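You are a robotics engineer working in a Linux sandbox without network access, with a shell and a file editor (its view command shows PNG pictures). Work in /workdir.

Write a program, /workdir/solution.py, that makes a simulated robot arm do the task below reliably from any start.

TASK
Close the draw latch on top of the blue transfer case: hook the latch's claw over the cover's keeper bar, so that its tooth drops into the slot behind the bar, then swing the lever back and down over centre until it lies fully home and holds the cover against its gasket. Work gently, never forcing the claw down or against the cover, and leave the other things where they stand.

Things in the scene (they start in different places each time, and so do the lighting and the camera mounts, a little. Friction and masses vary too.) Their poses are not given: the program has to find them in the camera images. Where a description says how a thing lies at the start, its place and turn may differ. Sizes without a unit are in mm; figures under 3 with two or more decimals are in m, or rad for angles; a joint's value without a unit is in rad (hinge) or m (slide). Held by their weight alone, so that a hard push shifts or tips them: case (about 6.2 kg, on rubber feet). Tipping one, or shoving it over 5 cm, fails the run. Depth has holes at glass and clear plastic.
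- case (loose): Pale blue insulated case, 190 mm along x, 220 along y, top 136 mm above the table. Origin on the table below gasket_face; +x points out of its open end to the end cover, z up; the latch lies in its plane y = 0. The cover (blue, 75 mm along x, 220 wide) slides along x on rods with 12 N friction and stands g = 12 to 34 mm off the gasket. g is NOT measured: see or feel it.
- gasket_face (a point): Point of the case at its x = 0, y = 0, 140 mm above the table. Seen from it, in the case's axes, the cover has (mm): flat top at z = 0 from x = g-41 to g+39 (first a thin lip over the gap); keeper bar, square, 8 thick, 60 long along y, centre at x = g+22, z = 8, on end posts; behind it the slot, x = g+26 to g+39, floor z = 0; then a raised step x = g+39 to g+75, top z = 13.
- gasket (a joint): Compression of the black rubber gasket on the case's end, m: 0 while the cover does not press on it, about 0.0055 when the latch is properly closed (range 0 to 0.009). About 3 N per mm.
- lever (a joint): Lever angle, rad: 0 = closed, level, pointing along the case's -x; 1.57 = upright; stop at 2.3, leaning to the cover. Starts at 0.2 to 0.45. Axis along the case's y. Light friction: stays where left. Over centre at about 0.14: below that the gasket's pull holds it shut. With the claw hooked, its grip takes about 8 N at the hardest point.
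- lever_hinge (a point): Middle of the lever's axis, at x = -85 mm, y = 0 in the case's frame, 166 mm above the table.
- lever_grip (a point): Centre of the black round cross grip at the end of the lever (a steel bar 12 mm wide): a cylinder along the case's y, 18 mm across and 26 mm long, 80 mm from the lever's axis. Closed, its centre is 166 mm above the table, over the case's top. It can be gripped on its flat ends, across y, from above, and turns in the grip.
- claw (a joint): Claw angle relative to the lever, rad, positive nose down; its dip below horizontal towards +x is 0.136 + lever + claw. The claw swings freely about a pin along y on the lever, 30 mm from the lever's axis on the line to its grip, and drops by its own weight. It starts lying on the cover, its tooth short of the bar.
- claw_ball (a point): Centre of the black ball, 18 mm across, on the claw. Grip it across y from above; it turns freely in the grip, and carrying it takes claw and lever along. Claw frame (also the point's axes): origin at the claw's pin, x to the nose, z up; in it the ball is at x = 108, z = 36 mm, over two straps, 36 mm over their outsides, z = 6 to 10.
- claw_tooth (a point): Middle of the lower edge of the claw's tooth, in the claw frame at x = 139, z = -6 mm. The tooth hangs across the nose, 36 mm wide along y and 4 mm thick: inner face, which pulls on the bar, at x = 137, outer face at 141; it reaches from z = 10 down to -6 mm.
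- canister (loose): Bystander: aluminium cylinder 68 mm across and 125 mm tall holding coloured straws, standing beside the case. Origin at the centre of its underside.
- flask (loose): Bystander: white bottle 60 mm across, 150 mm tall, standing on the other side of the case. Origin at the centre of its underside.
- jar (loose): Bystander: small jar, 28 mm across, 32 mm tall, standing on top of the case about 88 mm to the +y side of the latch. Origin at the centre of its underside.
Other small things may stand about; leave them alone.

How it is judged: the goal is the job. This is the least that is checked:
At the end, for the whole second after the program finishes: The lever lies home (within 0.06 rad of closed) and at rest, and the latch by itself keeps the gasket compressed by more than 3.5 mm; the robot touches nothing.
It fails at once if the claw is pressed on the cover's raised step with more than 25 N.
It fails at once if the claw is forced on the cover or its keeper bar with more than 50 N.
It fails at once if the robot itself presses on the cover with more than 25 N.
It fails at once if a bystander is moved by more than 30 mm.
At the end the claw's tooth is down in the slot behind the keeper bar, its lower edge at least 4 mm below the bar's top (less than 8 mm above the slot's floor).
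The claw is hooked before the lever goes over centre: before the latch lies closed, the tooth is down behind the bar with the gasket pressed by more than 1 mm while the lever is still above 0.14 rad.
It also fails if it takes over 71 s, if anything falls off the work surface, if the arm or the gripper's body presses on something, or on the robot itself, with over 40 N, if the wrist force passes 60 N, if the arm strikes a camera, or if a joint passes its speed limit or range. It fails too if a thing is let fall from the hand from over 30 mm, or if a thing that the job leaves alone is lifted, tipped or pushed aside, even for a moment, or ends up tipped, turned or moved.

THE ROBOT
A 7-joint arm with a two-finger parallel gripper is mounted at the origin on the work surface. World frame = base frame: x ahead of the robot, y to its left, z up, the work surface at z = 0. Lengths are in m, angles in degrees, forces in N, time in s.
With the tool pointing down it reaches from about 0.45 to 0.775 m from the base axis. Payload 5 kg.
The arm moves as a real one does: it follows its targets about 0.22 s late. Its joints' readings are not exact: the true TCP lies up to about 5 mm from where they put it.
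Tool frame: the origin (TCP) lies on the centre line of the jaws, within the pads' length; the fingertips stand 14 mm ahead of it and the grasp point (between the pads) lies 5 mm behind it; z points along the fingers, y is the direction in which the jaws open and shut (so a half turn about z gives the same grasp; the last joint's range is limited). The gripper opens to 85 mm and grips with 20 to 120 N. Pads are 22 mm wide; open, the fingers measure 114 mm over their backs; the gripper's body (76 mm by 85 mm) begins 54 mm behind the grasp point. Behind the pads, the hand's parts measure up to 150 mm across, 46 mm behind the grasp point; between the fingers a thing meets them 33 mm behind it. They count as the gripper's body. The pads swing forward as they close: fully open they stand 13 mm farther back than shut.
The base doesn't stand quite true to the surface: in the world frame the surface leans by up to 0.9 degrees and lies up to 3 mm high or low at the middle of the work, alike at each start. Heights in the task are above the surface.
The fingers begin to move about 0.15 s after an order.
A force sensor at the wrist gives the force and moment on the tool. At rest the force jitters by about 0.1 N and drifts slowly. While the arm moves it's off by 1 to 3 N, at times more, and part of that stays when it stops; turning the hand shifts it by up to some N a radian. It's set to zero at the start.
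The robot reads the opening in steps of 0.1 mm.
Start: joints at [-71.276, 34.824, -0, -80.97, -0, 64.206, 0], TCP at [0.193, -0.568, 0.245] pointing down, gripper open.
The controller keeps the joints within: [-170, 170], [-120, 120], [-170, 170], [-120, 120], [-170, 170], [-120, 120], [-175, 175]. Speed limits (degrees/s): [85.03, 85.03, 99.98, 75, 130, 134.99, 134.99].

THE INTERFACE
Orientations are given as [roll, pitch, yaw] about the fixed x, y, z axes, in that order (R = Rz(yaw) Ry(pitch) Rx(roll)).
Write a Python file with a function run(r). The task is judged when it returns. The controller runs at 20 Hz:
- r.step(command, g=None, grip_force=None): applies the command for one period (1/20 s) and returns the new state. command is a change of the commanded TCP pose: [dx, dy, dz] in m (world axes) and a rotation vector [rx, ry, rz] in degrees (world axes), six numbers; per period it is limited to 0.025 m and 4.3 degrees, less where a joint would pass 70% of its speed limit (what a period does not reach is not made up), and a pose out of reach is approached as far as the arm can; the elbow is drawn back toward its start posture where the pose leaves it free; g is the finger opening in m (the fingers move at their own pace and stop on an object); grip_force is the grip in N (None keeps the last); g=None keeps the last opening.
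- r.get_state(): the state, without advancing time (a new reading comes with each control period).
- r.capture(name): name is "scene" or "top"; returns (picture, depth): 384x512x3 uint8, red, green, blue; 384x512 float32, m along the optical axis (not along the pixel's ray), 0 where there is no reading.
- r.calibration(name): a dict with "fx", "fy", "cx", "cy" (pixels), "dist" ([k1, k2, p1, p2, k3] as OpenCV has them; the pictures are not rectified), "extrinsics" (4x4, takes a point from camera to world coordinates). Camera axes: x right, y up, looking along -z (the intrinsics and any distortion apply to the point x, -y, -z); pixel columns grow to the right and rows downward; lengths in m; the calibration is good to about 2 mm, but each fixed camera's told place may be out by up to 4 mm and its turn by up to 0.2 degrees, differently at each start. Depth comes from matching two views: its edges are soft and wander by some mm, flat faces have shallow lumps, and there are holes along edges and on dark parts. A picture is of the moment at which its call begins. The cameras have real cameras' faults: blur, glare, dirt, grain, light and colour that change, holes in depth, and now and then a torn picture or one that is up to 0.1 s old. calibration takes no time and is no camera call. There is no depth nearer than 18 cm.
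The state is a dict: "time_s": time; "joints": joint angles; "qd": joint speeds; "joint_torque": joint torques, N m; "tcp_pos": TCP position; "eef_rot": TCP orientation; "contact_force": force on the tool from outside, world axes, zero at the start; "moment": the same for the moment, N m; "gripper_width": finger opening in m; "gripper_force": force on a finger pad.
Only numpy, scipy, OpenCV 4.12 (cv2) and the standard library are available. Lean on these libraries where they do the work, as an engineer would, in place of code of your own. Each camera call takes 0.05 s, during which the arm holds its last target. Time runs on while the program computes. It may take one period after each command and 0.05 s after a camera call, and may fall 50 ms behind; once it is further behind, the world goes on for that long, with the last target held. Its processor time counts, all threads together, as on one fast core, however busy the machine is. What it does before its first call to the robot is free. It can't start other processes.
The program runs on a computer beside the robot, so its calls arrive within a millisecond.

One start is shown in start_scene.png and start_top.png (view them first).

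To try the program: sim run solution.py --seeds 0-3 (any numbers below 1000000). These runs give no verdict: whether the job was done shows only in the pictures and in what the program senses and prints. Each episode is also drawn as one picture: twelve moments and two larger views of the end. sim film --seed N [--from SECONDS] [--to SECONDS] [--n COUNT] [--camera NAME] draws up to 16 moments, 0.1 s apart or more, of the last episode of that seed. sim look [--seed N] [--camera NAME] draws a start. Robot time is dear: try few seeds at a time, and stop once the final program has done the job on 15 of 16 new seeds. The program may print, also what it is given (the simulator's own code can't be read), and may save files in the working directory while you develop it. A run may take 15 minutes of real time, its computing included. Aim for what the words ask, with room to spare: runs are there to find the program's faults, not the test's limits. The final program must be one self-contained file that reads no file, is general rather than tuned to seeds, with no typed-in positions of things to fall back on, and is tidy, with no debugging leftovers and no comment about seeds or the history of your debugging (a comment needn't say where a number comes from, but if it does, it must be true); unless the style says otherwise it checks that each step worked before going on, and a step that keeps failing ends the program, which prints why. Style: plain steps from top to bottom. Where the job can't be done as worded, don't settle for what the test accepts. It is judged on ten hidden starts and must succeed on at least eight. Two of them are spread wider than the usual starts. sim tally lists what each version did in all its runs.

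View /workdir/start_scene.png

View /workdir/start_top.png

```bash
cd /workdir; ls -la; sim --help; nproc; python3 -c "import matplotlib; print(matplotlib.__version__)"
```

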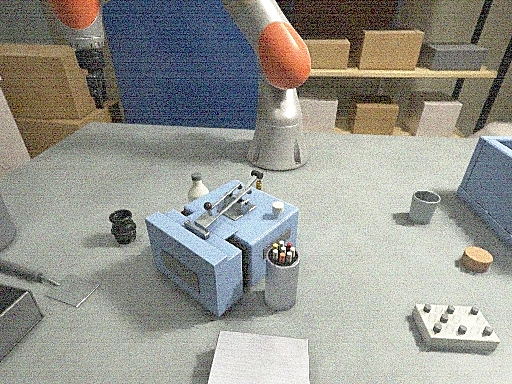

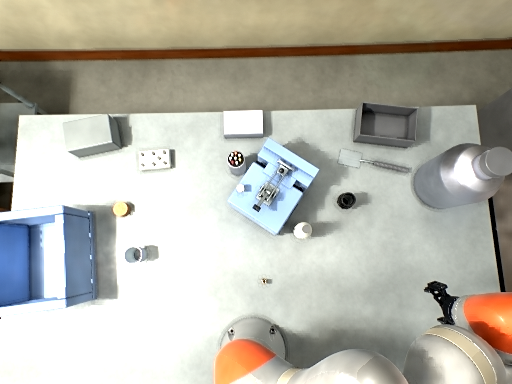

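```text
total 716
drwxr-xr-x  3 agent agent   4096 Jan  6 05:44 .
drwxr-xr-x 23 root  root    4096 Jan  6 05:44 ..
drwxr-xr-x  2 agent agent   4096 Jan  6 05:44 pics
-rw-r--r--  1 agent agent 511787 Jan  1  1970 start_scene.png
-rw-r--r--  1 agent agent 204916 Jan  1  1970 start_top.png
usage: sim [-h] {run,look,film,tally} ...

positional arguments:
  {run,look,film,tally}

options:
  -h, --help            show this help message and exit
4
Traceback (most recent call last):
  File "<string>", line 1, in <module>
    import matplotlib; print(matplotlib.__version__)
    ^^^^^^^^^^^^^^^^^
ModuleNotFoundError: No module named 'matplotlib'
```

```bash
cd /workdir; sim run --help; sim look --help; sim film --help; mkdir -p data; cat > grab.py <<'E'
import numpy as np, pickle, os, time
def run(r):
    d={'cal':{n:r.calibration(n) for n in ('scene','top')},'state':r.get_state(),'scene':[], 'top':[]}
    for i in range(8):
        for n in ('scene','top'):
            d[n].append(r.capture(n))
    k=len(os.listdir('/workdir/data'))
    pickle.dump(d,open('/workdir/data/g%d_%d.pkl'%(k,os.getpid()),'wb'))
    print(k,d['cal'],d['state'])
E
sim run grab.py --seeds 0-1; ls data pics
```

```text
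usage: sim run [-h] [--seeds SEEDS] [--film] program

positional arguments:
  program

options:
  -h, --help     show this help message and exit
  --seeds SEEDS
  --film
usage: sim look [-h] [--seed SEED] [--camera CAMERA]

options:
  -h, --help       show this help message and exit
  --seed SEED
  --camera CAMERA
usage: sim film [-h] [--seed SEED] [--from START] [--to STOP] [--n N]
                [--camera CAMERA]

options:
  -h, --help       show this help message and exit
  --seed SEED
  --from START
  --to STOP
  --n N
  --camera CAMERA
seed 0: ran (2.1 s)
  peaks (forces smoothed over 0.04 s; joint_speed as a share of its limit): {'wrist_N': 0.02, 'joint_speed': 0.0}
  printed:
    0 {'scene': {'fx': 327.84000000000003, 'fy': 327.84000000000003, 'cx': 253.34, 'cy': 196.54000000000002, 'dist': array([0.05, 0.  , 0.  , 0.  , 0.  ]), 'extrinsics': array([[-0.16071211, -0.56476531,  0.80945152,  1.17504363],
           [ 0.98700033, -0.09312318,  0.13099014,  0.06520522],
           [ 0.00140001,  0.81998062,  0.57238957,  0.60449944],
           [ 0.        ,  0.        ,  0.        ,  1.        ]])}, 'top': {'fx': 324.48, 'fy': 324.48, 'cx': 257.34000000000003, 'cy': 202.62, 'dist': array([0.028, 0.   , 0.   , 0.   , 0.   ]), 'extrinsics': array([[-0.00591426,  0.98461663, -0.17462851,  0.34063876],
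           [-0.99996964, -0.00493726,  0.00602862, -0.04717596],
           [ 0.00507369,  0.17465887,  0.98461593,  1.27968752],
           [ 0.        ,  0.        ,  0.        ,  1.        ]])}} {'time_s': 0.0, 'joints': array([-7.12760431e+01,  3.48243321e+01,  1.78807839e-04, -8.09703382e+01,
            5.20675847e-06,  6.42054611e+01,  1.79080726e-04]), 'qd': array([-0.07943245, -0.01877582, -0.0663035 ,  0.01589824,  0.04268376,
            0.10758126,  0.01846923]), 'joint_torque': array([-3.93359929e-01, -5.83700471e+01, -7.13856256e-01,  2.37685941e+01,
           -6.58120322e-01,  3.13123296e-02,  1.31324623e-02]), 'tcp_pos': array([ 0.19260361, -0.56823488,  0.2453219 ]), 'eef_rot': array([-1.79999893e+02,  1.31339375e-04, -7.12760777e+01]), 'contact_force': array([0., 0., 0.]), 'moment': array([-0.00142449, -0.00092141, -0.00214265]), 'gripper_force': 0.0, 'gripper_width': 0.085426}
seed 1: ran (2.1 s)
  peaks (forces smoothed over 0.04 s; joint_speed as a share of its limit): {'wrist_N': 0.02, 'joint_speed': 0.0}
  printed:
    1 {'scene': {'fx': 327.84000000000003, 'fy': 327.84000000000003, 'cx': 253.34, 'cy': 196.54000000000002, 'dist': array([0.05, 0.  , 0.  , 0.  , 0.  ]), 'extrinsics': array([[-0.11351072, -0.54084911,  0.83342519,  1.17726352],
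           [ 0.99353083, -0.06469253,  0.09333472,  0.04309133],
           [ 0.00343639,  0.83862811,  0.54469356,  0.56812712],
           [ 0.        ,  0.        ,  0.        ,  1.        ]])}, 'top': {'fx': 324.48, 'fy': 324.48, 'cx': 257.34000000000003, 'cy': 202.62, 'dist': array([0.028, 0.   , 0.   , 0.   , 0.   ]), 'extrinsics': array([[-1.99435719e-02,  9.82930495e-01, -1.82893128e-01,
             3.25425495e-01],
           [-9.99801106e-01, -1.95970432e-02,  3.70201906e-03,
            -3.72865260e-02],
           [ 5.46628926e-05,  1.82930583e-01,  9.83125831e-01,
             1.30218240e+00],
           [ 0.00000000e+00,  0.00000000e+00,  0.00000000e+00,
             1.00000000e+00]])}} {'time_s': 0.0, 'joints': array([-7.12759281e+01,  3.48244374e+01,  1.84465294e-05, -8.09704527e+01,
            3.76895215e-05,  6.42057652e+01, -4.82019168e-05]), 'qd': array([-0.06690362,  0.01304292,  0.09715943,  0.09001819,  0.05343859,
            0.04254685,  0.04301549]), 'joint_torque': array([-3.91446114e-01, -5.83558065e+01, -7.07010281e-01,  2.37855459e+01,
           -6.45434978e-01,  3.67817170e-02,  1.29094929e-02]), 'tcp_pos': array([ 0.19260256, -0.56823244,  0.24532008]), 'eef_rot': array([-1.79999956e+02,  6.55328812e-04, -7.12758812e+01]), 'contact_force': array([0., 0., 0.]), 'moment': array([ 0.00211439, -0.00483763,  0.00143126]), 'gripper_force': 0.0, 'gripper_width': 0.085426}
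2 run
data:
g0_877.pkl
g1_878.pkl

pics:
```

```bash
cd /workdir; sim run grab.py --seeds 2-9 | grep -v '^ ' ; ls data pics; cat > v.py <<'E'
import pickle,glob,numpy as np,cv2
fs=sorted(glob.glob('data/g*.pkl'))
d=pickle.load(open(fs[0],'rb'))
out=[]
for n,(x,y,w) in (('scene',(130,150,190)),('top',(215,130,115))):
    im=np.mean([a for a,b in d[n]],0).astype(np.uint8)[:,:,::-1]
    D=np.array([b for a,b in d[n]]);D[D==0]=np.nan
    dp=np.nanmedian(D,0)[y:y+w,x:x+w]
    print(n,np.nanmedian(np.nanstd(D,0)[y:y+w,x:x+w]))
    lo,hi=np.nanpercentile(dp,[0,70])
    c=cv2.applyColorMap(np.nan_to_num(np.clip((dp-lo)/(hi-lo),0,1)*255).astype(np.uint8),cv2.COLORMAP_TURBO);c[np.isnan(dp)]=0
    out.append(np.hstack([cv2.resize(im[y:y+w,x:x+w],(760,760),interpolation=cv2.INTER_CUBIC),cv2.resize(c,(760,760),interpolation=cv2.INTER_NEAREST)]))
cv2.imwrite('a.png',np.vstack(out))
ims=[np.hstack([np.mean([a for a,b in pickle.load(open(f,'rb'))[n]],0).astype(np.uint8)[100:350,100:400,::-1] for n in ('scene','top')]) for f in fs[:10]]
ims+= [ims[0]*0]*2
cv2.imwrite('b.png',np.vstack([np.hstack(ims[i:i+3]) for i in range(0,12,3)]))
E
python3 v.py
```

View /workdir/a.png

View /workdir/b.png

```text
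seed 2: ran (2.1 s)
seed 3: ran (2.1 s)
seed 4: ran (2.1 s)
seed 5: ran (2.1 s)
seed 6: ran (2.1 s)
seed 7: ran (2.1 s)
seed 8: ran (2.1 s)
seed 9: ran (2.1 s)
8 run
data:
g0_877.pkl
g1_878.pkl
g2_2696.pkl
g3_2697.pkl
g4_2692.pkl
g5_2695.pkl
g6_6037.pkl
g7_6041.pkl
g8_6047.pkl
g9_6044.pkl

pics:
scene 0.0015877907
top 0.0032769376
/workdir/v.py:8: RuntimeWarning: All-NaN slice encountered
  dp=np.nanmedian(D,0)[y:y+w,x:x+w]
numpy/lib/_nanfunctions_impl.py:2015: RuntimeWarning: Degrees of freedom <= 0 for slice.
  var = nanvar(a, axis=axis, dtype=dtype, out=out, ddof=ddof,
```

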